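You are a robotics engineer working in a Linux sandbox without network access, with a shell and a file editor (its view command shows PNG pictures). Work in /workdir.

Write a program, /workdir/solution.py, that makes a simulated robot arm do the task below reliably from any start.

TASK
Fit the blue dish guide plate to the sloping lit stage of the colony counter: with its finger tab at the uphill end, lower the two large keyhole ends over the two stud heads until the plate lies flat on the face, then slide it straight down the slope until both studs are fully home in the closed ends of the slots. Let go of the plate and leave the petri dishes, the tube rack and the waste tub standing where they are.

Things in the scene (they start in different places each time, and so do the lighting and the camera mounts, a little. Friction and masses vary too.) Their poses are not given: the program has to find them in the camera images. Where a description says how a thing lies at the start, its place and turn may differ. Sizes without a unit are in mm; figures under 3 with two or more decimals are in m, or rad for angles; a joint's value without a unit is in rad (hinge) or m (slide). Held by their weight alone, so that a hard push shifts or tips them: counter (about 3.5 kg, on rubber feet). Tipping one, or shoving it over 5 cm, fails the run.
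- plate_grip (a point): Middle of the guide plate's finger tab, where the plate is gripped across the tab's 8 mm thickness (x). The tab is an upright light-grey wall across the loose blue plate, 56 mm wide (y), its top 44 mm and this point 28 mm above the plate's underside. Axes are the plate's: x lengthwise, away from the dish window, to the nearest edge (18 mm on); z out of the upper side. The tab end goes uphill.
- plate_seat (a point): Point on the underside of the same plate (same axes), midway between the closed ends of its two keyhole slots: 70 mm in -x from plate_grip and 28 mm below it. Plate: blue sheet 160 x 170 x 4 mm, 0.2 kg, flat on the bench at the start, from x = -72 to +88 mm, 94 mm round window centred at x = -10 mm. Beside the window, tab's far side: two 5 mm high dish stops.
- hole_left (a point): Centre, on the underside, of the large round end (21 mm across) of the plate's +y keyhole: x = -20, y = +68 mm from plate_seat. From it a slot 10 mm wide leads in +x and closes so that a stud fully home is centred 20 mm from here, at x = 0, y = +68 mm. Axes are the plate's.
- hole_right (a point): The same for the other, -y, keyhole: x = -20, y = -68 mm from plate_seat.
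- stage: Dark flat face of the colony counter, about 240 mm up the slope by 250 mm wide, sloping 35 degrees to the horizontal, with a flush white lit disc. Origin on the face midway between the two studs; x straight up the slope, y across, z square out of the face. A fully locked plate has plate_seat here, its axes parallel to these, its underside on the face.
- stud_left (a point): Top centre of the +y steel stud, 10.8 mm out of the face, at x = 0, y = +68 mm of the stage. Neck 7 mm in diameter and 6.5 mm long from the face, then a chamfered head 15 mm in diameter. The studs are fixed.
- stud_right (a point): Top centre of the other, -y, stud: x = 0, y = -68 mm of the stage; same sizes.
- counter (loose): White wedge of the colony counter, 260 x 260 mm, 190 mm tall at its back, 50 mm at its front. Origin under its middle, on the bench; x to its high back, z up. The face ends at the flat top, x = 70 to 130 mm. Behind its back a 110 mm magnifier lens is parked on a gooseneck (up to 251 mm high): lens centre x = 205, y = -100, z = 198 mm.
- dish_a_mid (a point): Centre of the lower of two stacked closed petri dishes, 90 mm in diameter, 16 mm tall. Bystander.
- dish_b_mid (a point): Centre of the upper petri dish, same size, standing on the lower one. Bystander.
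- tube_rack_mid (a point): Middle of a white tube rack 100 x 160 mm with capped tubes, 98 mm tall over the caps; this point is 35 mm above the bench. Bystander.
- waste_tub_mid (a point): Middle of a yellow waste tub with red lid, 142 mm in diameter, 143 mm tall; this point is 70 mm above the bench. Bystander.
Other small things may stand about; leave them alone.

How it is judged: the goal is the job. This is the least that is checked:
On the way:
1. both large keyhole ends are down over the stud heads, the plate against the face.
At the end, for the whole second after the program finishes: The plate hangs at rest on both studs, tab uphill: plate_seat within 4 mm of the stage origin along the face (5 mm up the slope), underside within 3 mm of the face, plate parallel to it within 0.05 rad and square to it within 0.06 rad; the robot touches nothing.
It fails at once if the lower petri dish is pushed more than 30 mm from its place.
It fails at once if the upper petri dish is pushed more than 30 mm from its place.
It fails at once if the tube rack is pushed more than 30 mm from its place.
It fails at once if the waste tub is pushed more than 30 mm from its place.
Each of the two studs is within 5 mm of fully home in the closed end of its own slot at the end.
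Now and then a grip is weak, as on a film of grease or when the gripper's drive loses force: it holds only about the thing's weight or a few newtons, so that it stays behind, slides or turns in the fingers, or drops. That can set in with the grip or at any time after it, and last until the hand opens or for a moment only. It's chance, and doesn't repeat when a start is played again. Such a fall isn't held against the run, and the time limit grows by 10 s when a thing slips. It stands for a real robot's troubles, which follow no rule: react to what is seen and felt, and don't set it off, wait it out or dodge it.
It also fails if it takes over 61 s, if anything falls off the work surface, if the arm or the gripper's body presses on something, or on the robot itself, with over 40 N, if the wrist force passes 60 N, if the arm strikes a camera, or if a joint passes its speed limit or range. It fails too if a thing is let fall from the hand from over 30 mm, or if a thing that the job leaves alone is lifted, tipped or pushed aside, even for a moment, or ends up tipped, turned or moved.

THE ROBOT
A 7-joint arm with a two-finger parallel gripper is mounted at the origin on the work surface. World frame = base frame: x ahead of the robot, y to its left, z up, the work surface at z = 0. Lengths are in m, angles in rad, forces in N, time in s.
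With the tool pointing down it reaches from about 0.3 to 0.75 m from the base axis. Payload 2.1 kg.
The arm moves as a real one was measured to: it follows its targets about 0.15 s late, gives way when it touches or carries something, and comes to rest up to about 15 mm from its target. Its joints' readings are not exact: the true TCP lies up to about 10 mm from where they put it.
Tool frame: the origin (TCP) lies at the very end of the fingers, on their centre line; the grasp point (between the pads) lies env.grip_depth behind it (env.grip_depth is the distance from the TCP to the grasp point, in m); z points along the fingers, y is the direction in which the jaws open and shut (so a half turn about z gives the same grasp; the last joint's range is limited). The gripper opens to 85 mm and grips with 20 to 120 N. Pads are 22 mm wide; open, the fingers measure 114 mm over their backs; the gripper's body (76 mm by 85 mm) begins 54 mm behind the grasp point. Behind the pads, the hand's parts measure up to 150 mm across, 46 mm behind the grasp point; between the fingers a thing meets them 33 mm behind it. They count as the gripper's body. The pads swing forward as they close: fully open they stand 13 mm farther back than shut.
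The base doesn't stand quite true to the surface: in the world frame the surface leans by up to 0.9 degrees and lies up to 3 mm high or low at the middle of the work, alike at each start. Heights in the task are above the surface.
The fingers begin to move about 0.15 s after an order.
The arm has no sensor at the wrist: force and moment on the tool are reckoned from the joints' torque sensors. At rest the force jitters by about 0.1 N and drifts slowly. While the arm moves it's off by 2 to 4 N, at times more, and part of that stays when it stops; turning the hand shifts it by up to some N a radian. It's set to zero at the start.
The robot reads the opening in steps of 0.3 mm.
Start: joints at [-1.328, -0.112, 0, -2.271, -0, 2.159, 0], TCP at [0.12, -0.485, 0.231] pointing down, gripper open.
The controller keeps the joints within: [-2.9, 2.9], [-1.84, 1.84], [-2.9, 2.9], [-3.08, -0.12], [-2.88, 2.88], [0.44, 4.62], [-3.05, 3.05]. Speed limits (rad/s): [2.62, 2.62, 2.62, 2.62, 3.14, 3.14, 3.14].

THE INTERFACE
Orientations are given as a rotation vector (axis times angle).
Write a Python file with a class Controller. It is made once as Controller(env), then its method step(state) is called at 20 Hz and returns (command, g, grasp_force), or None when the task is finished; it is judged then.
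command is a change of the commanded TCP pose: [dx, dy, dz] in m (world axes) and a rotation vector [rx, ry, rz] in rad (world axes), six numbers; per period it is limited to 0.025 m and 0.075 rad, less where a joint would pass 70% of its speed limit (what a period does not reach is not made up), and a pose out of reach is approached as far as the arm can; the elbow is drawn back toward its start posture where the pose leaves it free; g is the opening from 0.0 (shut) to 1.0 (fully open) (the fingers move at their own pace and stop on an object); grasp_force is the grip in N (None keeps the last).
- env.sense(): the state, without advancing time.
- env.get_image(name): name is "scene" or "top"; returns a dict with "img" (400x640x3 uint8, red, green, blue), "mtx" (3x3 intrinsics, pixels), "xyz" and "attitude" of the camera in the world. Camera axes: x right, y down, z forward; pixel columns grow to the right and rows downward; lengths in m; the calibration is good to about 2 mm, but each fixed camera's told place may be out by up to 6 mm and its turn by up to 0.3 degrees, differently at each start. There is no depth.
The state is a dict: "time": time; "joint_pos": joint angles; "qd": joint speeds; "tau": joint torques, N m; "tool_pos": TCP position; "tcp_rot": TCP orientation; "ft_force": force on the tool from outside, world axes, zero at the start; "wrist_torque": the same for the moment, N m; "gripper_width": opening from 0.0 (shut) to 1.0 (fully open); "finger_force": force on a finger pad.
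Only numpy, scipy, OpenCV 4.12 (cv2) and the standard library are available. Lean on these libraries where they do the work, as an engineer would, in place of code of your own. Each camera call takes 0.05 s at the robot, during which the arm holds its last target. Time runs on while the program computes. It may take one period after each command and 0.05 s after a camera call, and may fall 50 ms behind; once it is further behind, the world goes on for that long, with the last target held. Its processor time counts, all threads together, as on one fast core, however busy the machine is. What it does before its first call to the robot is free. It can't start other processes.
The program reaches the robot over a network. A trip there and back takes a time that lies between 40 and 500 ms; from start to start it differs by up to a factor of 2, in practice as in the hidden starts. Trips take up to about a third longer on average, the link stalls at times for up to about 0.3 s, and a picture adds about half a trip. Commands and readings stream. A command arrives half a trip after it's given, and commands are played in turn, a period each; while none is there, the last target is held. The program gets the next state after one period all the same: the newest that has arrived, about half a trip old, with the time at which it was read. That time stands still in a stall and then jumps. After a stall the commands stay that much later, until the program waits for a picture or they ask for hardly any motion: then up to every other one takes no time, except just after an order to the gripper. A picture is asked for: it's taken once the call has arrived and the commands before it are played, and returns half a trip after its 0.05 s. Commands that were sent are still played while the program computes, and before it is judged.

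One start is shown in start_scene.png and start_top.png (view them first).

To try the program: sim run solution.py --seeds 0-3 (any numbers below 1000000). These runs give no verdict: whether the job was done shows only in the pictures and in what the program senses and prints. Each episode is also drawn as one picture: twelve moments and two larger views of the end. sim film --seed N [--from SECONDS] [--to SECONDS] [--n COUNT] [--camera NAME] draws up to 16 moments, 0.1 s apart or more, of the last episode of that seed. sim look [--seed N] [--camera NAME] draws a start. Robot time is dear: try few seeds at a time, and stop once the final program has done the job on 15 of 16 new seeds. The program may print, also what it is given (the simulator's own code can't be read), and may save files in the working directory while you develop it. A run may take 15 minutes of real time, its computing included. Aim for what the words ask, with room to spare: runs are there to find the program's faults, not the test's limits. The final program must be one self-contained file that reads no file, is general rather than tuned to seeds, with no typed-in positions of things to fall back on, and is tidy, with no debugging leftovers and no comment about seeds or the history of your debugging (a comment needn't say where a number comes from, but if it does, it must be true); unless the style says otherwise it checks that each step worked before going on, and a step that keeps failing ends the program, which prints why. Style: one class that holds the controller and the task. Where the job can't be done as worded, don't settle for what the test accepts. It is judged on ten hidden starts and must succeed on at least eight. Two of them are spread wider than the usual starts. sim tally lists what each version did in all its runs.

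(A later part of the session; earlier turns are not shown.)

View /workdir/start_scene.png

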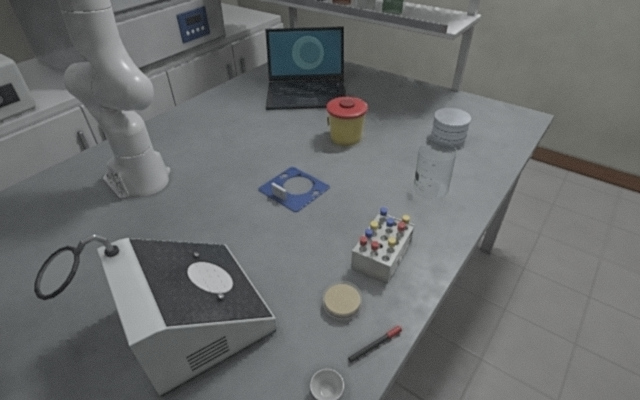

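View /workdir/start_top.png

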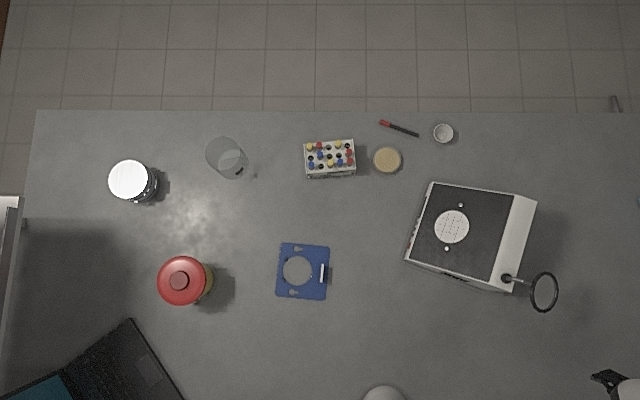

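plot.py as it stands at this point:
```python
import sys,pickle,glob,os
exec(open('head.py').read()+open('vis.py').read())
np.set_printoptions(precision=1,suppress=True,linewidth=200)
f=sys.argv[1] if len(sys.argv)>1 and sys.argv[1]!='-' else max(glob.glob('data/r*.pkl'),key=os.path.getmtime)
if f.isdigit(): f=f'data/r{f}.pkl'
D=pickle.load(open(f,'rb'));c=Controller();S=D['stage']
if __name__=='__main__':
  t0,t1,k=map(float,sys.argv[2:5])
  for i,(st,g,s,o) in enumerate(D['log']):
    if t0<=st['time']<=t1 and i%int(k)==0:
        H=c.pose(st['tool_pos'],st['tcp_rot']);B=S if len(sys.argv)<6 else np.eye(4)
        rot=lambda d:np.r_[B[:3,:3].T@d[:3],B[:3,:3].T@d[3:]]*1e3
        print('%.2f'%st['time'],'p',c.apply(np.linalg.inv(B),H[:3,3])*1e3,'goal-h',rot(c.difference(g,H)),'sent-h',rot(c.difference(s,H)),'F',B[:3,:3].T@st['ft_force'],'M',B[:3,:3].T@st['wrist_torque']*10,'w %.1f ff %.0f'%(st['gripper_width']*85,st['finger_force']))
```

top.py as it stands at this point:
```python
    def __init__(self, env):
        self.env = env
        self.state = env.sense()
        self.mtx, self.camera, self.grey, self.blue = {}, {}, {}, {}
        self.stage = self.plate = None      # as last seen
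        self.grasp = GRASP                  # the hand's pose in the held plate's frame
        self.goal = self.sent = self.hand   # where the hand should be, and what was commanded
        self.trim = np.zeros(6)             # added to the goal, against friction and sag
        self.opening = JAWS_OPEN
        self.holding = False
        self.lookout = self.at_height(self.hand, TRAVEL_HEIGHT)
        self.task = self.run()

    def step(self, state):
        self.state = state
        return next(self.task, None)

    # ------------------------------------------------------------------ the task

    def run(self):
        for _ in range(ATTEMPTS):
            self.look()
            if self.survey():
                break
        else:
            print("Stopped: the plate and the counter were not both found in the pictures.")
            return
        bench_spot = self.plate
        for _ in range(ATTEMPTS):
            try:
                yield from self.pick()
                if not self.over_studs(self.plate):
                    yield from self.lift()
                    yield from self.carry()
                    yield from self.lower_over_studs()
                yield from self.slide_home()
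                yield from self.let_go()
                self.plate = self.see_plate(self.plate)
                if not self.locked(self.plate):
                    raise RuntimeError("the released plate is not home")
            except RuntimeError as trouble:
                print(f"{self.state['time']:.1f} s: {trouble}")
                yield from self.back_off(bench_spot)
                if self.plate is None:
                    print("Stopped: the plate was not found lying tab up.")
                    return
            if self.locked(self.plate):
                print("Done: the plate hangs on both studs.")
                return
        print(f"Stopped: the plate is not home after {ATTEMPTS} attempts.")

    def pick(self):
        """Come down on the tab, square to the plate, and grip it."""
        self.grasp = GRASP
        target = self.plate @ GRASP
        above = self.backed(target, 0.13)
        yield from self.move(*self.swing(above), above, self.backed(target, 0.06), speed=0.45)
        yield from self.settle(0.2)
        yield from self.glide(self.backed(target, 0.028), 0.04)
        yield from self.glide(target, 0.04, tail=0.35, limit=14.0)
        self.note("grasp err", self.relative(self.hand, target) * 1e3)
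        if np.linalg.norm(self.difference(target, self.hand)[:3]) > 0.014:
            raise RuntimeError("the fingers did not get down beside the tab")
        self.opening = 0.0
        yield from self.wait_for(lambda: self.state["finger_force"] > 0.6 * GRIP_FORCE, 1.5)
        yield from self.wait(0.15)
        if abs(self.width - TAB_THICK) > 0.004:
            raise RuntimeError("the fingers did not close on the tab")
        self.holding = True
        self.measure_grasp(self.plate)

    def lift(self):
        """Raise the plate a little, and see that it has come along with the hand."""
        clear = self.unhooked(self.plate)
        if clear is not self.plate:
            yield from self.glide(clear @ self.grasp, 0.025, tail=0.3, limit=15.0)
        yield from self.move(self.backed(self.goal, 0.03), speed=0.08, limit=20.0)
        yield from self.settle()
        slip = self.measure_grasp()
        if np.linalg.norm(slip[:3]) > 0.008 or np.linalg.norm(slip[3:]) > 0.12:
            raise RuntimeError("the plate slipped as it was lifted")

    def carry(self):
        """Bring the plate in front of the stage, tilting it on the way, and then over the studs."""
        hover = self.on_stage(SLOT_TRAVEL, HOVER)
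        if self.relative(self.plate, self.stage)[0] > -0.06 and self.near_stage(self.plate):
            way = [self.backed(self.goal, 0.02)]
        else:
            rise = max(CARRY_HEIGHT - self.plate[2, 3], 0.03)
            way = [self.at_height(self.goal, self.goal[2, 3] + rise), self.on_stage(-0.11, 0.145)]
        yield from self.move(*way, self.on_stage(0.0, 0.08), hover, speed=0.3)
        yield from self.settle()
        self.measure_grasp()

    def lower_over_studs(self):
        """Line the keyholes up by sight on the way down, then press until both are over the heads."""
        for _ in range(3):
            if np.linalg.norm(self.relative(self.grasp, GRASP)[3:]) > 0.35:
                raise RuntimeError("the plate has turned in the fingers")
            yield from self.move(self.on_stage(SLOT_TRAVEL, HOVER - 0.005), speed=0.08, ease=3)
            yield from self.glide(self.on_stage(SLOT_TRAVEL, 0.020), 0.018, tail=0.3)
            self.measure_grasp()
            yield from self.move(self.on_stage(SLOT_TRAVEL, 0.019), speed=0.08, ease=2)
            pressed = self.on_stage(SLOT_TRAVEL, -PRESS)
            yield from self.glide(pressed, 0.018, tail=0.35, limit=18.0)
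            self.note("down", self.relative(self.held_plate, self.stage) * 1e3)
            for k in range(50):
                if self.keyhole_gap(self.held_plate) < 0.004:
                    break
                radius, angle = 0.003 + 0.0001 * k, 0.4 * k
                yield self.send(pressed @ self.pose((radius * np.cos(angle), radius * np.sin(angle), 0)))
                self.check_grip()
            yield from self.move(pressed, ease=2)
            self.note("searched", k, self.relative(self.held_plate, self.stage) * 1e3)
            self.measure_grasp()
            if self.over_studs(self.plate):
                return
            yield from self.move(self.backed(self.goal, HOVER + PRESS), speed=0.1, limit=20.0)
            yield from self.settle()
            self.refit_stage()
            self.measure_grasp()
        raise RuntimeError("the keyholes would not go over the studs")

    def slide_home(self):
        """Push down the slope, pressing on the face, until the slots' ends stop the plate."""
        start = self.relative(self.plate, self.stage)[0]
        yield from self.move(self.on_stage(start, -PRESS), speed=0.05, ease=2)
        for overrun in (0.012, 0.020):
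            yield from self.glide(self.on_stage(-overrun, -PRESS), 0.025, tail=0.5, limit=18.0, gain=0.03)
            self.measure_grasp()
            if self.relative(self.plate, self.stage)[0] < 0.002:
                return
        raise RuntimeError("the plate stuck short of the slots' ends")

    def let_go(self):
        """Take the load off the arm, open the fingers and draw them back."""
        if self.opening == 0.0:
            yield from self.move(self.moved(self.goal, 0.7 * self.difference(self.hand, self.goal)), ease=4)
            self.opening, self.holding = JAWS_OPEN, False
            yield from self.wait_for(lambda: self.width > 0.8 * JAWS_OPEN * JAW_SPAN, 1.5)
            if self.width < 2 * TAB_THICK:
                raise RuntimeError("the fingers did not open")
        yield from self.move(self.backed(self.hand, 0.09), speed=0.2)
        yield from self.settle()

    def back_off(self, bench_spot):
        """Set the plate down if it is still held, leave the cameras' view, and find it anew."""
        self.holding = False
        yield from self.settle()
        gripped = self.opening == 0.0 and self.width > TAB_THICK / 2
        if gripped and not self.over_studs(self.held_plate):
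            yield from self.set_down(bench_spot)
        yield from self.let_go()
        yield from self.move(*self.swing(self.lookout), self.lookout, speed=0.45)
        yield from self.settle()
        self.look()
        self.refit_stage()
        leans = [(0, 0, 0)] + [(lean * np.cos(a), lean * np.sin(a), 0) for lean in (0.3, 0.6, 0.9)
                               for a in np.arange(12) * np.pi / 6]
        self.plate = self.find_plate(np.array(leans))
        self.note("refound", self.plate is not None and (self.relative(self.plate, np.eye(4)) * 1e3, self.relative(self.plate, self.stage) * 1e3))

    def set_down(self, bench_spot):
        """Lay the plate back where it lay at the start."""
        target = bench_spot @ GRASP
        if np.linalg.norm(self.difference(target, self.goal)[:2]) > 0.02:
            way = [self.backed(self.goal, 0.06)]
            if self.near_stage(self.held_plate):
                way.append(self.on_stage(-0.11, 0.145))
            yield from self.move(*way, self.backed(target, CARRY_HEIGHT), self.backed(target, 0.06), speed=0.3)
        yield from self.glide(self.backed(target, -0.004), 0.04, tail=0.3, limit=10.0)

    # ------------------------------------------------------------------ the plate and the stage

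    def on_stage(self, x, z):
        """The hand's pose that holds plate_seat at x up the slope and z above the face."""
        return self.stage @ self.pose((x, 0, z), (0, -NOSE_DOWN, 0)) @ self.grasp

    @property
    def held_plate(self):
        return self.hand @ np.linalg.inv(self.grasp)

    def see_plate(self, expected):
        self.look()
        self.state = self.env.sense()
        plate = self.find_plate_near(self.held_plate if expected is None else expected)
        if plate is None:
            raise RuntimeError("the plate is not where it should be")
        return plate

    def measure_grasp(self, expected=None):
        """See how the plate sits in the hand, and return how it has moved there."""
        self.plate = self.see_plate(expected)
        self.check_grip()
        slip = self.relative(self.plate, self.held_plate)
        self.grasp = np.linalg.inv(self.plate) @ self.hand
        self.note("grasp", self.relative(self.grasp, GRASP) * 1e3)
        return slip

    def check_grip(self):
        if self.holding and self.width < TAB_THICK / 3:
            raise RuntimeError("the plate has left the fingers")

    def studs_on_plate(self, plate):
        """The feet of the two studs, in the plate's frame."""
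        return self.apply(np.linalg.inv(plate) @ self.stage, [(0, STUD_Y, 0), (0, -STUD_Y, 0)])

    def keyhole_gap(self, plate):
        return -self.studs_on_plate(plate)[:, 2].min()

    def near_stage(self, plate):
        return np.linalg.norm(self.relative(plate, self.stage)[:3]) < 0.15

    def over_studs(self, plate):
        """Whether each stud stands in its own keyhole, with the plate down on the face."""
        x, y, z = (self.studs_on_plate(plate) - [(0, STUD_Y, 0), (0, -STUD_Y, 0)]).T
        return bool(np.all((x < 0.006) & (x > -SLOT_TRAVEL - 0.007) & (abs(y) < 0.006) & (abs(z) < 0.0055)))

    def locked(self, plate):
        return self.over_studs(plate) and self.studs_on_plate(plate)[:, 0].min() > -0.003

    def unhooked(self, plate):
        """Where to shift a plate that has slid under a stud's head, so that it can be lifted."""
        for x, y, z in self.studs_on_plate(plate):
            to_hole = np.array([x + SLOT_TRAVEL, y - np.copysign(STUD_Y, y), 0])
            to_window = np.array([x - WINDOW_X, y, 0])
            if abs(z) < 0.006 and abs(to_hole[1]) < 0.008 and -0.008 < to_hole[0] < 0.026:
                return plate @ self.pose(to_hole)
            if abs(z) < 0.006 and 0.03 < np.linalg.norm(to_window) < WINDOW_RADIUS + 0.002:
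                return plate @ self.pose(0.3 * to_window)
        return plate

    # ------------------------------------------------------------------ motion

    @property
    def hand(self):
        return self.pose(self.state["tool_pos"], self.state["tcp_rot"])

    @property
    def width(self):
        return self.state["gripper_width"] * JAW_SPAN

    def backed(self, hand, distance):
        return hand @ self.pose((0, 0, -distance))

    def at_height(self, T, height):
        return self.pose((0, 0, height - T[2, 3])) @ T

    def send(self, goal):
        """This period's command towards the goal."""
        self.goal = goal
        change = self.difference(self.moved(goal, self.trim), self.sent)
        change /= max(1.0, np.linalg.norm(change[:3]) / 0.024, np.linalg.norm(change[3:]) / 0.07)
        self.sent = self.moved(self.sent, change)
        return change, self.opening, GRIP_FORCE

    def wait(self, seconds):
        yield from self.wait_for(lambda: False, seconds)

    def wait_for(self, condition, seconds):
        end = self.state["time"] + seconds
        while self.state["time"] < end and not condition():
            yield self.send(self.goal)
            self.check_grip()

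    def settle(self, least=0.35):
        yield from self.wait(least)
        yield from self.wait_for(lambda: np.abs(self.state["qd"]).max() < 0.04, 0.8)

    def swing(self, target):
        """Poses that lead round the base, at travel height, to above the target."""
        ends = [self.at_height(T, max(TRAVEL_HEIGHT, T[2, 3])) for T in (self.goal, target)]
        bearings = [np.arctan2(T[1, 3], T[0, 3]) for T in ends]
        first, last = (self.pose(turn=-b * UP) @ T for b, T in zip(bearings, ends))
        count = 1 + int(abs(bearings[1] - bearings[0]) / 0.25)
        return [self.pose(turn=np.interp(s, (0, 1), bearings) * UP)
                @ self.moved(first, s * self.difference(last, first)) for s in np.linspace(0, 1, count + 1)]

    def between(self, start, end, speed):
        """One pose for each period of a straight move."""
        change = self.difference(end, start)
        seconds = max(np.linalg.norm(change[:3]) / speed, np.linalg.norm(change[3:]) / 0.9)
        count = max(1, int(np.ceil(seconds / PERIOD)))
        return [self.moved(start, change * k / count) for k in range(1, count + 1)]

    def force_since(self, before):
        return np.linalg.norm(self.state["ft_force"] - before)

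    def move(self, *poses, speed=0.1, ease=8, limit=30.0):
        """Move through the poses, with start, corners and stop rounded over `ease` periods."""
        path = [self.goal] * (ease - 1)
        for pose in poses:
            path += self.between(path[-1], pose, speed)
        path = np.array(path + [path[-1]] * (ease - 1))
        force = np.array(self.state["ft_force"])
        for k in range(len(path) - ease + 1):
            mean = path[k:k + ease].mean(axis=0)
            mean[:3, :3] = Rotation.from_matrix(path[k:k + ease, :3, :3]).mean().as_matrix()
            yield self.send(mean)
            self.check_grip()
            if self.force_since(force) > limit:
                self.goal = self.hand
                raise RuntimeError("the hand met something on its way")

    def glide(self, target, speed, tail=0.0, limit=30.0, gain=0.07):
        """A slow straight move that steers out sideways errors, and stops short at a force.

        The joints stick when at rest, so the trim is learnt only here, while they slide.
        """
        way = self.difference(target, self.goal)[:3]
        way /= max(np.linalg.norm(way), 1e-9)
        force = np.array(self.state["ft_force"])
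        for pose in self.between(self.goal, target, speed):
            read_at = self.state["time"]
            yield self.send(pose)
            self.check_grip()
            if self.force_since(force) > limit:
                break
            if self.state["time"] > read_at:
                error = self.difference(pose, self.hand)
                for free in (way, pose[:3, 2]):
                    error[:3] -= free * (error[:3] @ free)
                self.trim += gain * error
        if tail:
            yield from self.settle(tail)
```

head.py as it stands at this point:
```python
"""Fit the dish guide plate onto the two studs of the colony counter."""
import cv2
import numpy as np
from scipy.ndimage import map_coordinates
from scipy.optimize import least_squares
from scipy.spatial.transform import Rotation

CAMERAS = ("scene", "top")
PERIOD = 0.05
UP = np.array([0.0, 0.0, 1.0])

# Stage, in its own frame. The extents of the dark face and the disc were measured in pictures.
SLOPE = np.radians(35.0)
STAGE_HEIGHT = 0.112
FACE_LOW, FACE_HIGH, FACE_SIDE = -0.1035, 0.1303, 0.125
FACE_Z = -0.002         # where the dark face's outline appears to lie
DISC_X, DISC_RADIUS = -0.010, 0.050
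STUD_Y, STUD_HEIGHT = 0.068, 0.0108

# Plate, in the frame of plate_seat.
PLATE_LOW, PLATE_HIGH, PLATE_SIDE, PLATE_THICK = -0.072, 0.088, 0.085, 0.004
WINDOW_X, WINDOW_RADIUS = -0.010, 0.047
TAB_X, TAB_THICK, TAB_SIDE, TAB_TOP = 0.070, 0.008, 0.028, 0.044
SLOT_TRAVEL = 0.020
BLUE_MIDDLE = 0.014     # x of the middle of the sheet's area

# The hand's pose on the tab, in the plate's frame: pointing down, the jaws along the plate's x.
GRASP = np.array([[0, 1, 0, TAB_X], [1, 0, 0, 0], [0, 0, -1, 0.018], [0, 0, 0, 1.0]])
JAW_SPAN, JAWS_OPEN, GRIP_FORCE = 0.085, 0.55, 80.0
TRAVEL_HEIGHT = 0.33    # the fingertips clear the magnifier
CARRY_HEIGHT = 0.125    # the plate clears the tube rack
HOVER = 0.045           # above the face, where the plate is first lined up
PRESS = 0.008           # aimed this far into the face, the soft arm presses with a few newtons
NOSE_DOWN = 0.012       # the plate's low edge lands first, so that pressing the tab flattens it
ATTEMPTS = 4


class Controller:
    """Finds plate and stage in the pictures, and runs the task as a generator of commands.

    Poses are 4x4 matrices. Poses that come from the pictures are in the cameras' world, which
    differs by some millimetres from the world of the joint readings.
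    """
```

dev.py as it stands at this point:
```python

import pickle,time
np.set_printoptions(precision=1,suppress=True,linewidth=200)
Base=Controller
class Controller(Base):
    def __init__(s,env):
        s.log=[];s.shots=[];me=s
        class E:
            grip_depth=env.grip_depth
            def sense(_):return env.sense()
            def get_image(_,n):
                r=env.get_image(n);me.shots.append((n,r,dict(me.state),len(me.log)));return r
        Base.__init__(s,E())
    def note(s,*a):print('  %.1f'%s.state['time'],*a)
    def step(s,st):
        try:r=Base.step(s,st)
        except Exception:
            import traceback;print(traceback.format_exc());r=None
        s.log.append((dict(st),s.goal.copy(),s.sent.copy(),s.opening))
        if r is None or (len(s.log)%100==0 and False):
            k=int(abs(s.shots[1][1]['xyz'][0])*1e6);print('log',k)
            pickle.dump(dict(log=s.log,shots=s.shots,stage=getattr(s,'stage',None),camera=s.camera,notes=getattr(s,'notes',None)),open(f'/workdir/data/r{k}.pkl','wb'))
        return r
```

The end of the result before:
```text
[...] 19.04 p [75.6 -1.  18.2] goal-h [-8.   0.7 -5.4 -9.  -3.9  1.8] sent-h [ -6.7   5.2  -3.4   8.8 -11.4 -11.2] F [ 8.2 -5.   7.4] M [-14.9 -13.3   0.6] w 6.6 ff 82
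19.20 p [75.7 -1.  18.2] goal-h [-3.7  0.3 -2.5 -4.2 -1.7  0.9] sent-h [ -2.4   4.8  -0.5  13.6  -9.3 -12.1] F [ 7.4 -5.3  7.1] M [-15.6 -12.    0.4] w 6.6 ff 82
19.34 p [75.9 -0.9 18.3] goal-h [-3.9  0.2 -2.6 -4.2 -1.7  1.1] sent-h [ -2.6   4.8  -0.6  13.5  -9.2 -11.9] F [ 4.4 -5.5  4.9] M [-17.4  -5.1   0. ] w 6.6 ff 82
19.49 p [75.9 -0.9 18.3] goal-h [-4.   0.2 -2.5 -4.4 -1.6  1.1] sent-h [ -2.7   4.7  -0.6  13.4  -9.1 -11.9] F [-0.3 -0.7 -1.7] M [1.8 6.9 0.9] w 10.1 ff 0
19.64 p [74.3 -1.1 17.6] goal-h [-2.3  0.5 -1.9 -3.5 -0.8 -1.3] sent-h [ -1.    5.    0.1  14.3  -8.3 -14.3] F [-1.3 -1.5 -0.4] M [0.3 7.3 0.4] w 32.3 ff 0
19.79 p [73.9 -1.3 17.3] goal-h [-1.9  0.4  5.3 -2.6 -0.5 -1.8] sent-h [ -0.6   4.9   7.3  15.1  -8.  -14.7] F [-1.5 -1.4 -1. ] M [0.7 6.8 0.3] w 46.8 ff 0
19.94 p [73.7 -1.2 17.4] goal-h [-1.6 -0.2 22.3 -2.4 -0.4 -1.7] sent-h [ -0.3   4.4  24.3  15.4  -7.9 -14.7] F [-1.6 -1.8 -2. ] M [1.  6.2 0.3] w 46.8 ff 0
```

```bash
cd /workdir; python3 - <<'E'
s=open('top.py').read()
def rep(a,b):
    global s
    assert s.count(a)==1,(a,s.count(a));s=s.replace(a,b)
rep('''        self.holding = False
        self.lookout''','''        self.holding = False
        self.picked_at = None               # the hand's pose at the last grip
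        self.lookout''')
rep('''        target = self.plate @ GRASP
        above''','''        target = self.picked_at = self.plate @ GRASP
        above''')
rep('''        yield from self.settle(0.2)
''','''        yield from self.arrive()
''')
rep('''        self.opening = 0.0
        yield from self.wait_for(lambda: self.state["finger_force"] > 0.6 * GRIP_FORCE, 1.5)
        yield from self.wait(0.15)
        if abs(self.width - TAB_THICK) > 0.004:
            raise RuntimeError("the fingers did not close on the tab")
        self.holding = True
        self.measure_grasp(self.plate)
''','''        yield from self.grip()
        self.measure_grasp(self.plate)

    def grip(self):
        """Close on the tab; a grip that is felt to be weak is taken once more."""
        firm = lambda: self.state["finger_force"] > 0.6 * GRIP_FORCE
        for again in (False, True):
            if again:
                yield from self.open_fingers()
            self.opening = 0.0
            yield from self.wait_for(firm, 1.5)
            yield from self.wait(0.15)
            if firm() and abs(self.width - TAB_THICK) < 0.004:
                self.holding = True
                return
        raise RuntimeError("the fingers did not get a firm grip on the tab")

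    def open_fingers(self):
        self.opening, self.holding = JAWS_OPEN, False
        yield from self.wait_for(lambda: self.width > 0.8 * JAWS_OPEN * JAW_SPAN, 2.0)
        if self.width < 2 * TAB_THICK:
            raise RuntimeError("the fingers did not open")
''')
rep('''            self.opening, self.holding = JAWS_OPEN, False
            yield from self.wait_for(lambda: self.width > 0.8 * JAWS_OPEN * JAW_SPAN, 1.5)
            if self.width < 2 * TAB_THICK:
                raise RuntimeError("the fingers did not open")
''','''            yield from self.open_fingers()
''')
a=s.index('        hover = self.on_stage');b=s.index('        self.measure_grasp()\n\n    def lower')
s=s[:a]+'''        x, y, z = self.relative(self.plate, self.stage)[:3]
        if x > -0.08 and self.near_stage(self.plate):
            way = [self.backed(self.goal, 0.03)]
        else:
            over_face = (FACE_CLEARANCE - z) / np.cos(SLOPE)
            rise = np.clip(max(CARRY_HEIGHT - self.plate[2, 3], over_face), 0.05, 0.25)
            way = [self.at_height(self.goal, self.goal[2, 3] + rise), self.before_stage()]
        yield from self.move(*way, self.on_stage(0.005, 0.085), self.on_stage(SLOT_TRAVEL, HOVER), speed=0.3)
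        yield from self.arrive()
'''+s[b:]
rep('''            yield from self.glide(self.on_stage(SLOT_TRAVEL, 0.020), 0.018, tail=0.3)
            self.measure_grasp()
            yield from self.move(self.on_stage(SLOT_TRAVEL, 0.019), speed=0.08, ease=2)
''','''            yield from self.glide(self.on_stage(SLOT_TRAVEL, HOVER - 0.020), 0.02, tail=0.3, limit=18.0)
            self.measure_grasp()
            yield from self.move(self.on_stage(SLOT_TRAVEL, HOVER - 0.021), speed=0.08, ease=2)
''')
rep("self.glide(pressed, 0.018, tail=0.35, limit=18.0)","self.glide(pressed, 0.02, tail=0.35, limit=18.0)")
a=s.index('        """Lay the plate back');b=s.index('        yield from self.glide(self.backed(target, -0.004)')
s=s[:a]+'''        """Put the plate back where it was just picked up, or else where it lay at the start."""
        target = self.picked_at
        if np.linalg.norm(self.difference(target, self.goal)[:3]) > 0.05:
            target = bench_spot @ GRASP
            way = [self.backed(self.goal, 0.05)]
            if self.near_stage(self.held_plate):
                way.append(self.before_stage())
            yield from self.move(*way, self.backed(target, CARRY_HEIGHT), self.backed(target, 0.06), speed=0.3)
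            yield from self.settle()
'''+s[b:]
rep('''    @property
    def held_plate''','''    def before_stage(self):
        """A hand pose on the way in, with the plate still nearly level to keep within reach."""
        return self.stage @ self.pose((-0.06, 0, FACE_CLEARANCE), (0, 0.7 * SLOPE, 0)) @ self.grasp

    @property
    def held_plate''')
rep('''        self.grasp = np.linalg.inv(self.plate) @ self.hand
''','''        # A small turn is mostly the pictures' noise, and is believed by half.
        belief = 0.5 if np.linalg.norm(slip[3:]) < 0.03 else 1.0
        self.grasp = np.linalg.inv(self.pose(slip[:3], belief * slip[3:])) @ self.grasp
''')
rep('''    def swing(self''','''    def arrive(self):
        """Settle after a long move, and make up for it if the arm has fallen well short."""
        yield from self.settle(0.3)
        error = self.difference(self.goal, self.hand)
        if np.linalg.norm(error[:3]) > 0.018 or np.linalg.norm(error[3:]) > 0.08:
            yield from self.settle(0.5)
            self.trim += self.difference(self.goal, self.hand)
            yield from self.settle(0.5)

    def swing(self''')
rep('''        The joints stick when at rest, so the trim is learnt only here, while they slide.
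''','''        The joints stick when at rest, so the fine trim is learnt here, while they slide.
        With the plate in hand it is the point between the keyholes that is steered.
''')
rep('''                error = self.difference(pose, self.hand)
''','''                error = self.difference(pose @ steered, self.hand @ steered)
''')
rep('''        force = np.array(self.state["ft_force"])
        for pose in self.between''','''        steered = np.linalg.inv(self.grasp) @ self.pose((-SLOT_TRAVEL, 0, 0)) if self.holding else np.eye(4)
        force = np.array(self.state["ft_force"])
        for pose in self.between''')
open('top.py','w').write(s)
h=open('head.py').read()
h=h.replace("HOVER = 0.045 ","FACE_CLEARANCE = 0.12   # a level plate's corners clear the face\nHOVER = 0.055 ")
open('head.py','w').write(h)
d=open('dev.py').read()
d=d.replace("        s.log.append(","""        if r is not None and FAULT:
            ph,delay,dur,g=FAULT
            t=s.task;names=[]
            while t is not None and hasattr(t,'gi_code'):names.append(t.gi_code.co_name);t=t.gi_yieldfrom
            if ph in names or getattr(s,'fk',0):s.fk=getattr(s,'fk',0)+1
            if delay<=getattr(s,'fk',0)<delay+dur and s.opening==0:
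                r=(r[0],g,r[2])
                if s.fk==delay:print('FAULT',st['time'])
        s.log.append(""")
open('dev.py','w').write(d)
E
cat > go.sh <<'E'
# usage: go.sh seeds fault
(cat head.py top.py vis.py; echo "FAULT=$2"; cat dev.py) > exp.py; sim run exp.py --seeds $1 > o.txt; grep -v -e ' grasp \[' o.txt
E
sh go.sh 9 "('carry',22,6,.3)"; sh go.sh 3 "('lower_over_studs',5,6,.3)"; sh go.sh 10 "('lift',8,6,.3)"
```

```text
seed 9: ran (38.32 s, 0.44 s of it while the program computed)
  peaks (forces smoothed over 0.04 s; joint_speed as a share of its limit): {'wrist_N': 11.66, 'joint_speed': 0.35}
  printed:
      6.8 grasp err [-1.  -0.3  0.5  1.7  1.4 -0.1]
      7.8 near [-3.   0.1 -0.7 13.6 -3.5 -7.4] [53 42] [-387.2 -114.5  133.6  183.9  595.3  535.2]
      9.4 near [  0.5   0.3  -0.2 -17.9  17.3  -0.2] [51 35] [-377.4 -105.   156.3  186.8  615.8  539.2]
    FAULT 10.525
    11.2 s: the plate has left the fingers
      16.9 refound (array([  618.7,     8.6,    18.7,   156.1,  -185.6, -1639.7]), array([-222.4,  -28.1,   38.9,  276.1,  620.2,  154.4]))
      22.8 grasp err [ 0.8 -0.2 -0.2  0.9  0.4 -0.6]
      23.8 near [-1.8  0.4  0.4 -6.1 -8.2 -5.5] [60 65] [-223.6  -28.2   40.4  269.   612.2  149.8]
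      25.2 near [ 0.1 -0.3 -0.9  2.  -2.8 -4.9] [61 65] [-212.5  -22.5   59.3  297.1  616.2  127.5]
      27.6 near [-2.1  0.6  1.2 -8.1  7.2 -0.4] [66 19] [ 10.    7.3  57.1 -10.6  25.7 -10.1]
      29.3 near [-1.  -0.7 -0.4 -8.   5.4  6.3] [64 19] [ 18.6   0.   33.6 -18.8  -9.6   3.7]
      31.9 down [ 19.9  -0.6  -0.4   2.7 -10.4   0.2]
      32.0 searched 0 [ 19.9  -0.6  -0.4   2.7 -10.4   0.2]
      32.3 near [-0.5 -0.2  1.  -1.4  7.4  0.9] [66 17] [19.4 -0.8  0.7  1.2 -3.   1. ]
      34.5 near [ 0.6 -0.4  0.4 -9.8 11.5 -0.7] [65 17] [ 0.9  0.   0.7 -0.7 -0.9 -5.6]
      37.0 near [ 0.1 -0.  -0.  -0.8 -1.5  2.2] [65 30] [ 0.9  0.   0.7 -1.5 -2.4 -3.3]
    Done: the plate hangs on both studs.
    log 393713
seed 9 drawn, picture: /workdir/pics/film_20_9.png
1 run
seed 3: ran (40.86 s, 0.09 s of it while the program computed)
  peaks (forces smoothed over 0.04 s; joint_speed as a share of its limit): {'wrist_N': 9.56, 'joint_speed': 0.35}
  printed:
      7.5 grasp err [-0.8 -0.2  0.5  2.2 -0.1  6.5]
      8.6 near [  4.3   1.3  -0.1  17.5  -7.  -17.8] [65 61] [-425.2 -248.8  160.9   25.3  604.2   20.9]
      10.0 near [ 0.2  0.  -1.3  6.  -5.1 -3.2] [65 62] [-416.1 -242.6  183.9   35.2  622.2    3.2]
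      13.3 near [ -8.9  -2.2   1.8 -17.3   1.1  10.7] [64 14] [  1.6  -1.5  59.2 -27.8  29.4   5.8]
    FAULT 13.55
    14.2 s: the plate has left the fingers
      19.6 refound (array([  637.9,    59.3,     1.1,    -6.2,   -38.3, -1972.6]), array([-300.2,   -2. ,   72.8,   19.9,  595.6,    1. ]))
      25.6 grasp err [-2.   0.6 -2.8  2.   1.8  5.2]
      26.6 near [  0.5   0.6   1.3 -17.8 -10.3   1.2] [65 48] [-299.    -1.3   73.6    2.9  585.2    7.4]
      28.0 near [ 0.3 -0.2 -1.9 -3.   0.4 -3. ] [65 48] [-290.     8.1   93.7   33.   602.    -8. ]
      30.6 near [ -4.5   0.1   1.5 -14.4   2.   16. ] [64  9] [ 8.5  2.5 60.  -8.2 25.4 29.2]
      32.1 near [-1.3 -0.1 -1.1  1.8  9.6  3.5] [65 10] [19.6 -1.2 37.4 -5.4 -2.8  4.8]
      34.7 down [ 19.7   0.7  -2.2   2.3 -10.3  -0.4]
      34.8 searched 0 [ 19.6   0.7  -2.2   2.3 -10.3  -0.4]
      35.1 near [ 0.7  0.1  1.8 -7.4  5.4  2.4] [65  6] [20.3  0.9 -0.4 -5.1 -4.9  2. ]
      37.4 near [ 0.2  0.1  0.1 -5.5 11.3 -0.5] [62  7] [-0.1  0.2 -0.5  3.  -1.9  0.5]
      39.5 near [ 0.8  0.7  0.5  2.8  1.9 -1.9] [62 19] [ 0.7  0.9  0.1  5.8 -0.  -1.4]
    Done: the plate hangs on both studs.
    log 407803
seed 3 drawn, picture: /workdir/pics/film_21_3.png
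1 run
seed 10: ran (70.78 s, 0.73 s of it while the program computed)
  peaks (forces smoothed over 0.04 s; joint_speed as a share of its limit): {'wrist_N': 11.45, 'joint_speed': 0.41}
  printed:
      7.8 grasp err [-0.6 -0.1  0.2 -1.2  3.6  4.3]
      9.0 near [  0.4   0.6  -1.4  14.7 -21.7 -14. ] [55 49] [-284.6 -425.3   60.8  322.6  547.9  941.3]
    FAULT 9.3417
    10.0 s: the plate has left the fingers
      16.4 refound (array([  434.8,   262.6,    -0.7,    -1.2,   -20.2, -1244.2]), array([-289.4, -421.7,   65.1,  305.5,  551.6,  942. ]))
      23.2 grasp err [-1.1 -0.4 -0.2  1.3  2.8  4.2]
      24.1 near [ -0.2   0.7  -0.3   4.5  -4.5 -12.5] [55 52] [-290.2 -421.4   65.3  307.9  551.1  928. ]
    25.2 s: the plate has left the fingers
      31.6 refound (array([  439.5,   254.3,    -0.7,    10.6,   -18.6, -1273.9]), array([-286.4, -412.9,   62.9,  300.1,  565.5,  912.7]))
      38.2 grasp err [-1.4 -0.6 -0.3  3.2  2.6  3.6]
      39.4 near [  0.3   1.   -0.1 -10.9  -9.  -11.5] [57 51] [-287.  -412.1   63.2  290.8  553.3  902.7]
      40.7 near [ -0.3 -13.2 -26.1 -29.1  -2.6   4. ] [54 52] [-287.8 -412.    63.3  301.3  556.2  900.1]
    40.7 s: the plate slipped as it was lifted
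      48.4 refound (array([  441.5,   254.4,    -0.7,    13.5,   -21.9, -1295. ]), array([-287.5, -411.5,   63.7,  297.6,  568.6,  891.1]))
      54.8 grasp err [-1.2 -0.  -0.2  0.4  1.9  0.9]
      55.8 near [  0.7   0.5   0.1  -7.1 -10.6  -5.1] [54 53] [-287.4 -410.6   63.8  294.1  556.1  885.9]
      57.2 near [ 0.3  0.2 -1.  -5.8 -4.5  2.2] [52 52] [-280.9 -404.3   87.   320.3  564.1  876.1]
      60.6 near [ -5.4  -2.8   0.7 -12.   -2.5  11.8] [63 33] [ 6.1  2.6 57.  -8.1 14.1  6.2]
      62.1 near [-0.6  0.5 -0.5 -8.1  2.5  5. ] [65 35] [ 20.6  -0.2  33.4 -18.1 -16.9   1.4]
      64.7 down [19.9  0.5 -0.2  7.5 -8.6 -0.3]
      64.8 searched 0 [19.9  0.5 -0.2  7.6 -8.6 -0.3]
      65.1 near [ 0.5 -0.5  1.6 -5.7 -3.8 -0.8] [63 27] [ 20.4   0.    1.4   2.1 -12.2  -1.2]
      67.2 near [  0.5  -0.6  -0.9 -12.2  -1.7  -0. ] [65 26] [ 0.9 -1.5  1.1  8.5 -8.4 -0.6]
      69.5 near [ 0.2  0.7 -0.6  2.  -4.1 -2. ] [63 40] [  1.1  -0.9   0.5  10.5 -12.5  -2.6]
    Done: the plate hangs on both studs.
    log 420141
seed 10 drawn, picture: /workdir/pics/film_22_10.png
1 run
```

```bash
cd /workdir; python3 plot.py 420141 22.5 26 2 w | cut -c1-200; echo; python3 plot.py 420141 38 44 3 w| cut -c1-200; grep ' grasp \[' o.txt; sim film --seed 10 --from 23.5 --to 26 --n 12
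```

View /workdir/pics/film_20_9.png

```text
22.59 p [455.8 196.9  30.4] goal-h [  1.2  -0.4 -12.   -3.   -1.    5.2] sent-h [  4.7   2.4 -12.    5.  -16.5  -8.9] F [ 0.1 -1.9 -0.2] M [2.8 0.9 1.8] w 46.8 ff 0
22.69 p [455.6 196.9  26.5] goal-h [ 1.4 -0.4 -8.1 -3.5 -0.9  5.3] sent-h [  4.9   2.5  -8.    4.3 -16.5  -8.4] F [-0.2 -1.4 -1.4] M [ 4.  -0.4  0.5] w 46.8 ff 0
22.79 p [455.5 196.8  22.5] goal-h [ 1.5 -0.3 -4.1 -3.8 -0.8  5.4] sent-h [  5.1   2.6  -4.1   3.9 -16.3  -8.4] F [-0.6 -1.8 -0.6] M [ 3.1 -0.4  0.3] w 46.8 ff 0
22.89 p [455.3 196.7  19.5] goal-h [ 1.7 -0.2 -1.1 -4.  -0.5  5.3] sent-h [  5.2   2.7  -1.    3.7 -16.   -8.4] F [-2.1 -1.9  0.8] M [ 0.6 -0.6 -2.1] w 46.8 ff 0
22.99 p [455.5 196.6  18.5] goal-h [ 1.5 -0.1 -0.1 -3.6  0.4  5. ] sent-h [  5.1   2.7  -0.1   4.2 -15.1  -8.7] F [-2.  -0.6  0.8] M [-0.5 -0.6 -3. ] w 46.8 ff 0
23.09 p [455.8 196.6  18.6] goal-h [ 1.3 -0.1 -0.2 -3.   1.6  4.6] sent-h [  4.8   2.7  -0.1   4.7 -13.9  -9.1] F [-1.5 -0.9  1.2] M [-0.5 -0.1 -2. ] w 46.8 ff 0
23.19 p [455.9 196.5  18.6] goal-h [ 1.1 -0.  -0.1 -2.2  2.3  4.2] sent-h [  4.7   2.8  -0.1   5.6 -13.2  -9.5] F [-1.4 -0.9  0.8] M [ 0.1 -0.  -1.7] w 46.8 ff 0
23.29 p [456.  196.4  18.5] goal-h [ 1.1  0.1 -0.1 -1.3  2.8  3.8] sent-h [  4.6   3.   -0.1   6.5 -12.7  -9.8] F [-1.6 -1.3  0.2] M [ 1.8 -0.8 -1.6] w 46.8 ff 0
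23.39 p [456.  196.2  18.5] goal-h [ 1.   0.3 -0.1 -0.4  3.3  3.5] sent-h [  4.5   3.1  -0.    7.4 -12.3 -10.2] F [-1.7 -1.3  0.4] M [ 1.1 -0.4 -1.7] w 46.8 ff 0
23.49 p [456.1 196.1  18.5] goal-h [ 0.9  0.4 -0.   0.5  3.8  3.3] sent-h [  4.4   3.2  -0.    8.2 -11.8 -10.4] F [-1.6 -1.9  0.3] M [ 1.9 -0.6 -1.4] w 34.9 ff 0
23.59 p [456.2 196.   18.4] goal-h [ 0.8  0.5 -0.   1.3  4.2  3. ] sent-h [  4.4   3.4   0.    9.1 -11.4 -10.7] F [-1.2 -1.4  0.7] M [ 0.8  0.1 -1.1] w 19.9 ff 0
23.69 p [456.5 196.   18.7] goal-h [ 0.5  0.6 -0.3  1.8  5.1  2.8] sent-h [  4.1   3.4  -0.3   9.6 -10.4 -10.9] F [-0.7 -0.9  2.1] M [2.9 3.7 0.8] w 6.4 ff 82
23.79 p [456.9 196.3  19.1] goal-h [ 0.2  0.2 -0.7  1.3  6.   4. ] sent-h [ 3.7  3.  -0.6  9.  -9.5 -9.7] F [ 0.1 -1.5  0.1] M [3.9 3.3 2.1] w 6.4 ff 81
24.16 p [456.8 196.3  19. ] goal-h [0.2 0.2 0.9 1.9 6.  6.5] sent-h [ 3.8  3.   0.9  9.7 -9.6 -7.1] F [-0.3 -1.4  0.5] M [3.  1.  0.8] w 8.1 ff 4
24.26 p [456.8 196.3  18.9] goal-h [0.2 0.2 4.1 1.9 6.  6.6] sent-h [ 3.7  3.1  4.2  9.7 -9.6 -7. ] F [-0.1 -1.4  0.5] M [3.1 1.1 1. ] w 8.1 ff 4
24.36 p [456.8 196.3  19. ] goal-h [0.1 0.3 9.3 1.8 6.  7.3] sent-h [ 3.6  3.1  9.3  9.6 -9.6 -6.3] F [-0.3 -1.6  0.4] M [2.5 1.5 1.1] w 8.1 ff 4
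24.46 p [457.  196.4  19.1] goal-h [-0.2  0.3 16.2  1.5  6.2  8.6] sent-h [ 3.3  3.1 16.2  9.2 -9.4 -5.1] F [-0.1 -2.   0.2] M [1.2 2.3 1.7] w 8.1 ff 4
24.56 p [458.4 197.1  20.4] goal-h [-1.8 -0.3 21.  -0.2  9.1 10.5] sent-h [ 1.8  2.5 21.   7.5 -6.5 -3.2] F [-0.2 -1.9 -0.7] M [1.8 1.3 1.4] w 8.1 ff 3
24.66 p [461.1 198.4  24.5] goal-h [-4.5 -1.5 21.  -4.2 16.7 12.9] sent-h [-1.   1.3 21.1  3.6  1.2 -0.7] F [-0.1 -1.7  0.3] M [-0.5  2.   0.8] w 7.8 ff 4
24.76 p [464.7 200.1  31.3] goal-h [-8.1 -3.3 16.6 -9.6 28.5 15.3] sent-h [-4.6 -0.4 16.7 -1.8 12.9  1.6] F [ 0.7 -1.5  0.9] M [-0.8  2.3  1.9] w 7.8 ff 4
24.86 p [466.6 201.   38. ] goal-h [-10.   -4.1  10.4 -11.6  34.5  17.2] sent-h [-6.5 -1.3 10.5 -3.7 19.   3.5] F [-0.  -1.6 -0.5] M [1.5 0.3 0.6] w 7.8 ff 4
24.96 p [467.  201.2  42.8] goal-h [-10.4  -4.3   5.6 -11.1  35.6  18.5] sent-h [-6.8 -1.5  5.6 -3.2 20.1  4.8] F [ 1.2 -2.8  0.2] M [1.8 2.1 3.8] w 7.8 ff 4
25.06 p [466.9 201.1  45.1] goal-h [-10.3  -4.3   3.3 -10.3  35.3  19.5] sent-h [-6.7 -1.4  3.4 -2.5 19.7  5.8] F [ 0.2 -2.1  0.4] M [0.8 1.3 1.5] w 7.2 ff 4
25.16 p [466.6 201.7  45.6] goal-h [-10.   -4.9   2.8 -10.9  35.2  20. ] sent-h [-6.5 -2.   2.8 -3.  19.6  6.4] F [ 0.1 -0.9 -0.7] M [3.1 0.9 1.2] w 0.3 ff 0
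25.26 p [466.3 201.8  45.4] goal-h [ -9.7  -4.9   3.  -10.5  34.7  20.2] sent-h [-6.1 -2.1  3.  -2.7 19.2  6.5] F [ 0.4 -1.4 -0.2] M [5.1 0.4 1.8] w -0.0 ff 0
25.36 p [466.2 201.8  45.4] goal-h [ -9.7  -4.9   3.  -10.5  34.6  20.7] sent-h [-6.1 -2.1  3.  -2.7 19.1  7. ] F [ 0.7 -1.4  0.1] M [5.3 0.2 2.3] w -0.0 ff 1
25.46 p [466.2 201.8  45.4] goal-h [ -9.7  -4.9   3.  -10.5  34.6  20.9] sent-h [-6.1 -2.1  3.  -2.7 19.1  7.2] F [ 0.7 -1.2  0.2] M [ 5.3 -0.   2.1] w -0.0 ff 1
25.56 p [466.2 201.8  45.4] goal-h [-8.8 -4.5  2.7 -9.6 31.6 19.1] sent-h [-5.3 -1.6  2.8 -1.8 16.   5.5] F [ 0.7 -1.2  0.3] M [ 5.3 -0.   2.1] w -0.0 ff 1
25.66 p [466.2 201.8  45.4] goal-h [-5.4 -2.8  1.7 -5.9 19.5 11.8] sent-h [-1.9  0.1  1.7  1.9  3.9 -1.8] F [ 0.7 -1.1  0.3] M [ 5.2 -0.1  2. ] w -0.0 ff 1
25.76 p [466.2 201.8  45.4] goal-h [-2.9 -1.5  0.9 -3.  10.4  6.4] sent-h [ 0.7  1.4  0.9  4.8 -5.1 -7.2] F [ 0.6 -1.4  0.2] M [ 6.  -0.5  1.9] w -0.0 ff 1
25.86 p [466.2 201.8  45.4] goal-h [-2.9 -1.5  0.9 -2.3 10.6  6. ] sent-h [ 0.7  1.4  0.9  5.5 -4.9 -7.7] F [ 0.8 -1.1  0.6] M [ 5.4 -0.6  1.7] w -0.0 ff 1
25.96 p [466.2 201.8  45.4] goal-h [-2.9 -1.5  0.9 -1.5 11.   5.5] sent-h [ 0.7  1.3  1.   6.3 -4.5 -8.2] F [ 0.7 -1.   1.2] M [ 4.7 -0.6  1.7] w -0.0 ff 1

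38.02 p [457.6 187.6  18.3] goal-h [ 2.1 -0.2 -0.5 -5.2 -0.6  4.4] sent-h [  6.2   1.7  -0.4  -4.5 -19.6 -14.5] F [-0.8 -0.6 -1.9] M [ 3.4 -1.  -0.8] w 46.8 ff 0
38.17 p [458.  187.6  18.1] goal-h [ 1.6 -0.2 -0.3 -4.3  1.2  3.8] sent-h [  5.7   1.7  -0.2  -3.6 -17.8 -15.1] F [-1.1 -0.7 -1.5] M [ 3.5 -1.4 -1.3] w 46.8 ff 0
38.33 p [458.2 187.4  18.1] goal-h [ 1.4 -0.  -0.3 -3.   2.1  3.2] sent-h [  5.5   1.9  -0.2  -2.3 -16.9 -15.6] F [-1.6 -0.7 -1.5] M [ 3.6 -1.8 -1.9] w 46.8 ff 0
38.48 p [458.3 187.2  18.1] goal-h [ 1.3  0.2 -0.2 -1.7  2.7  2.8] sent-h [  5.4   2.1  -0.2  -0.9 -16.3 -16.1] F [-1.5 -1.  -1.5] M [ 3.9 -1.9 -1.6] w 46.8 ff 0
38.62 p [458.4 187.   18. ] goal-h [ 1.2  0.4 -0.2 -0.4  3.4  2.4] sent-h [  5.3   2.3  -0.1   0.3 -15.7 -16.5] F [-1.3 -1.4 -1.3] M [ 3.8 -1.5 -1.2] w 36.1 ff 0
38.77 p [458.5 186.8  18. ] goal-h [ 1.1  0.6 -0.1  0.8  3.9  1.9] sent-h [  5.2   2.5  -0.1   1.5 -15.1 -16.9] F [-0.9 -2.1 -2. ] M [ 5.6 -1.5  0.2] w 13.6 ff 0
38.92 p [459.2 187.   18.3] goal-h [ 0.5  0.4 -0.5  1.4  5.6  1.3] sent-h [  4.6   2.3  -0.5   2.2 -13.4 -17.5] F [-0.4 -1.  -2. ] M [ 4.2 -0.3 -0.5] w 6.6 ff 81
39.45 p [459.2 186.8  18.2] goal-h [ 0.4  0.6  2.5  4.1  6.4 -0.1] sent-h [  4.5   2.5   2.5   4.9 -12.6 -18.9] F [-1.8 -0.5  0.4] M [ 3.4 -0.  -2.3] w 7.8 ff 7
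39.60 p [459.2 186.8  18.2] goal-h [ 0.2  0.6  9.5  4.3  6.6 -0.2] sent-h [  4.3   2.5   9.5   5.1 -12.5 -18.9] F [-1.9 -0.5 -0.9] M [ 3.7 -0.4 -2.3] w 7.8 ff 7
39.75 p [460.3 187.   18.9] goal-h [-1.1  0.4 19.1  4.2  8.6 -0.2] sent-h [  3.    2.3  19.2   5.  -10.5 -19. ] F [-1.8 -1.6 -1.3] M [ 3.7  0.4 -0.8] w 7.8 ff 7
39.90 p [464.  188.3  23.7] goal-h [-4.9 -0.8 21.3  0.8 18.5  0.9] sent-h [ -0.8   1.1  21.3   1.7  -0.5 -17.9] F [-1.5 -1.6 -1.9] M [ 3.1 -0.1 -0.8] w 7.8 ff 6
40.05 p [469.1 190.1  34.1] goal-h [-10.1  -2.7  13.7  -5.4  34.9   3.8] sent-h [ -5.9  -0.8  13.8  -4.4  15.9 -15. ] F [ 0.7 -2.  -1. ] M [2.8 1.1 2.7] w 7.8 ff 6
40.20 p [470.1 190.5  42.1] goal-h [-11.1  -3.1   5.7  -5.2  37.8   5.9] sent-h [ -6.9  -1.2   5.7  -4.2  18.8 -12.9] F [ 0.6 -2.7 -0.6] M [2.8 1.2 2.8] w 7.5 ff 7
40.35 p [469.9 190.5  44.5] goal-h [-10.9  -3.1   3.3  -4.4  37.1   7.2] sent-h [ -6.7  -1.2   3.3  -3.4  18.1 -11.6] F [ 0.9 -1.2 -0.8] M [2.2 0.6 1.9] w 7.2 ff 7
40.88 p [469.9 190.5  44.5] goal-h [-10.8  -3.    3.4  -4.1  37.1   8.9] sent-h [ -6.7  -1.1   3.4  -3.1  18.1 -10. ] F [ 0.7 -1.6  0.2] M [2.2 0.7 2. ] w 7.2 ff 7
41.02 p [469.9 190.5  44.5] goal-h [-10.8  -3.1   3.3  -4.1  37.1   9. ] sent-h [-6.7 -1.2  3.4 -3.1 18.1 -9.9] F [ 0.7 -1.6  0.3] M [2.3 0.8 2.2] w 7.2 ff 7
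41.17 p [469.8 190.5  44.5] goal-h [-10.7  -3.1  -2.6  -4.   37.1   9.4] sent-h [-8.1 -1.6 -2.6 -3.6 23.3 -8.1] F [ 0.5 -1.7  0.3] M [2.2 0.5 1.8] w 7.2 ff 7
41.33 p [469.2 190.3  44.1] goal-h [-10.   -2.9  -8.2  -3.5  36.1  10. ] sent-h [-9.6 -2.  -8.3 -3.8 30.  -5.5] F [ 0.8 -2.2  0.2] M [ 4.3 -0.6  2.3] w 7.2 ff 8
41.48 p [465.5 189.1  41.6] goal-h [ -6.1  -1.7 -11.7  -1.6  29.3  11.5] sent-h [ -7.3  -1.3 -11.8  -2.5  29.8  -1.7] F [ 0.8 -2.  -0. ] M [4.6 0.3 3. ] w 7.5 ff 7
41.62 p [461.1 187.8  36.5] goal-h [ -1.6  -0.4 -12.7   1.5  18.2  13.4] sent-h [ -3.5  -0.1 -12.7   0.6  23.4   2.9] F [-0.8 -1.8 -0.1] M [ 3.9 -0.4  0.6] w 7.8 ff 7
41.77 p [457.4 186.5  30.1] goal-h [  2.2   0.9 -12.3   5.    5.6  15.7] sent-h [  0.4   1.2 -12.3   4.8  12.9   8.3] F [ 0.5 -1.2  1.4] M [1.7 1.7 1.7] w 7.8 ff 7
41.92 p [453.9 185.4  24.1] goal-h [  5.8   2.  -10.3   8.1  -6.3  16.2] sent-h [  5.    2.7 -10.3   9.4   0.4  12.2] F [ 0.7 -1.   0.6] M [4.2 1.6 2.4] w 7.8 ff 7
42.08 p [452.1 184.8  19.1] goal-h [  7.6   2.5  -5.3   9.4 -13.9  14.7] sent-h [ 6.8  3.2 -5.3 10.7 -7.2 10.8] F [-0.2 -2.2 -0.7] M [7.7 0.4 1.9] w 7.8 ff 7
42.23 p [452.8 184.9  15.7] goal-h [  6.9   2.5  -1.9   8.7 -15.6  13.3] sent-h [ 6.1  3.2 -1.9 10.  -8.8  9.3] F [ 0.4 -2.   0.2] M [5.2 2.1 2.6] w 7.8 ff 7
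42.38 p [453.3 184.9  15.2] goal-h [ 3.5  1.4 -0.7  4.9 -8.8  6.5] sent-h [ 2.6  2.1 -0.8  6.2 -2.1  2.6] F [ 1.2 -2.7 -0.6] M [5.7 2.4 4.1] w 7.8 ff 7
42.52 p [453.3 184.9  15.2] goal-h [ 1.7  0.7 -0.3  2.7 -4.7  3.4] sent-h [ 0.9  1.4 -0.4  4.   2.1 -0.5] F [ 1.  -2.6  0.6] M [4.2 3.  4. ] w 7.8 ff 7
42.67 p [453.3 184.9  15.2] goal-h [ 1.7  0.7 -0.3  3.  -4.6  4.3] sent-h [ 0.9  1.4 -0.4  4.3  2.1  0.4] F [ 1.  -2.6  0.8] M [4.1 2.1 3.9] w 7.8 ff 7
42.83 p [453.3 184.9  15.2] goal-h [ 1.7  0.8 -0.3  3.4 -4.5  4.7] sent-h [ 0.9  1.5 -0.4  4.7  2.3  0.8] F [ 1.  -3.1 -0. ] M [3.7 1.6 3.8] w 19.9 ff 0
42.98 p [453.4 184.7  15.2] goal-h [ 1.6  1.   0.8  3.6 -4.4  5.2] sent-h [0.8 1.6 0.8 4.9 2.4 1.3] F [ 0.8 -2.9  0.5] M [2.7 2.  3.5] w 42.1 ff 0
43.12 p [453.4 184.7  15.2] goal-h [ 1.4  1.  11.   3.2 -3.9  5. ] sent-h [ 0.6  1.6 10.9  4.5  2.9  1.1] F [ 0.7 -2.9  0.7] M [2.3 2.1 3.5] w 46.8 ff 0
43.27 p [453.6 184.9  15.4] goal-h [ 0.7  0.8 31.1  2.1 -2.4  4.5] sent-h [-0.1  1.5 31.   3.4  4.4  0.5] F [ 0.3 -3.4 -0.4] M [3.8 1.4 3.3] w 46.8 ff 0
43.42 p [457.9 186.8  22.6] goal-h [-4.2 -1.  51.  -4.1 11.1  4.2] sent-h [-5.  -0.3 50.9 -2.8 17.8  0.3] F [-2.2 -1.6 -1. ] M [ 2.4 -1.4 -2.2] w 46.8 ff 0
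43.58 p [461.6 187.9  43.8] goal-h [-8.4 -2.1 50.1 -5.2 18.5  5.3] sent-h [-9.2 -1.4 50.  -3.8 25.3  1.4] F [ 0.  -2.2  0.2] M [1.6 1.5 2. ] w 46.8 ff 0
43.73 p [462.3 188.   74.3] goal-h [-9.3 -2.2 29.8 -2.7 20.9  7. ] sent-h [-10.1  -1.5  29.7  -1.3  27.7   3.1] F [ 2.  -1.   0.9] M [0.9 2.9 3.7] w 46.8 ff 0
43.88 p [460.2 187.2  97.6] goal-h [-7.2 -1.4  7.5  0.1 20.6  8.1] sent-h [-8.  -0.8  7.5  1.5 27.3  4.2] F [-0.5 -2.1  0.7] M [3.1 0.3 1.1] w 46.8 ff 0
      9.0 grasp [ 0.4  0.5 -0.2  7.2 -4.8 -2.7]
      24.1 grasp [-0.3  0.4 -0.5  0.4  0.2 -3. ]
      39.4 grasp [-1.3  0.2  0.   1.7  7.9 -5.8]
      40.7 grasp [ 11.1   0.6 -26.1   2.9  22.5  -3.8]
      55.8 grasp [-0.8  0.1  0.3  1.8  6.  -3.8]
      57.2 grasp [-1.1 -0.2 -0.5  4.1  8.9 -2.7]
      60.6 grasp [ 1.2  5.2  0.3  5.3 14.9  3.1]
      62.1 grasp [ 0.5  5.7 -0.3  4.  19.   5.6]
      65.1 grasp [ 0.9  5.3  1.4  6.  21.8  5.2]
      67.2 grasp [ 1.4  4.8  0.5  6.8 27.9  5.2]
picture: /workdir/pics/part_0_10.png
```

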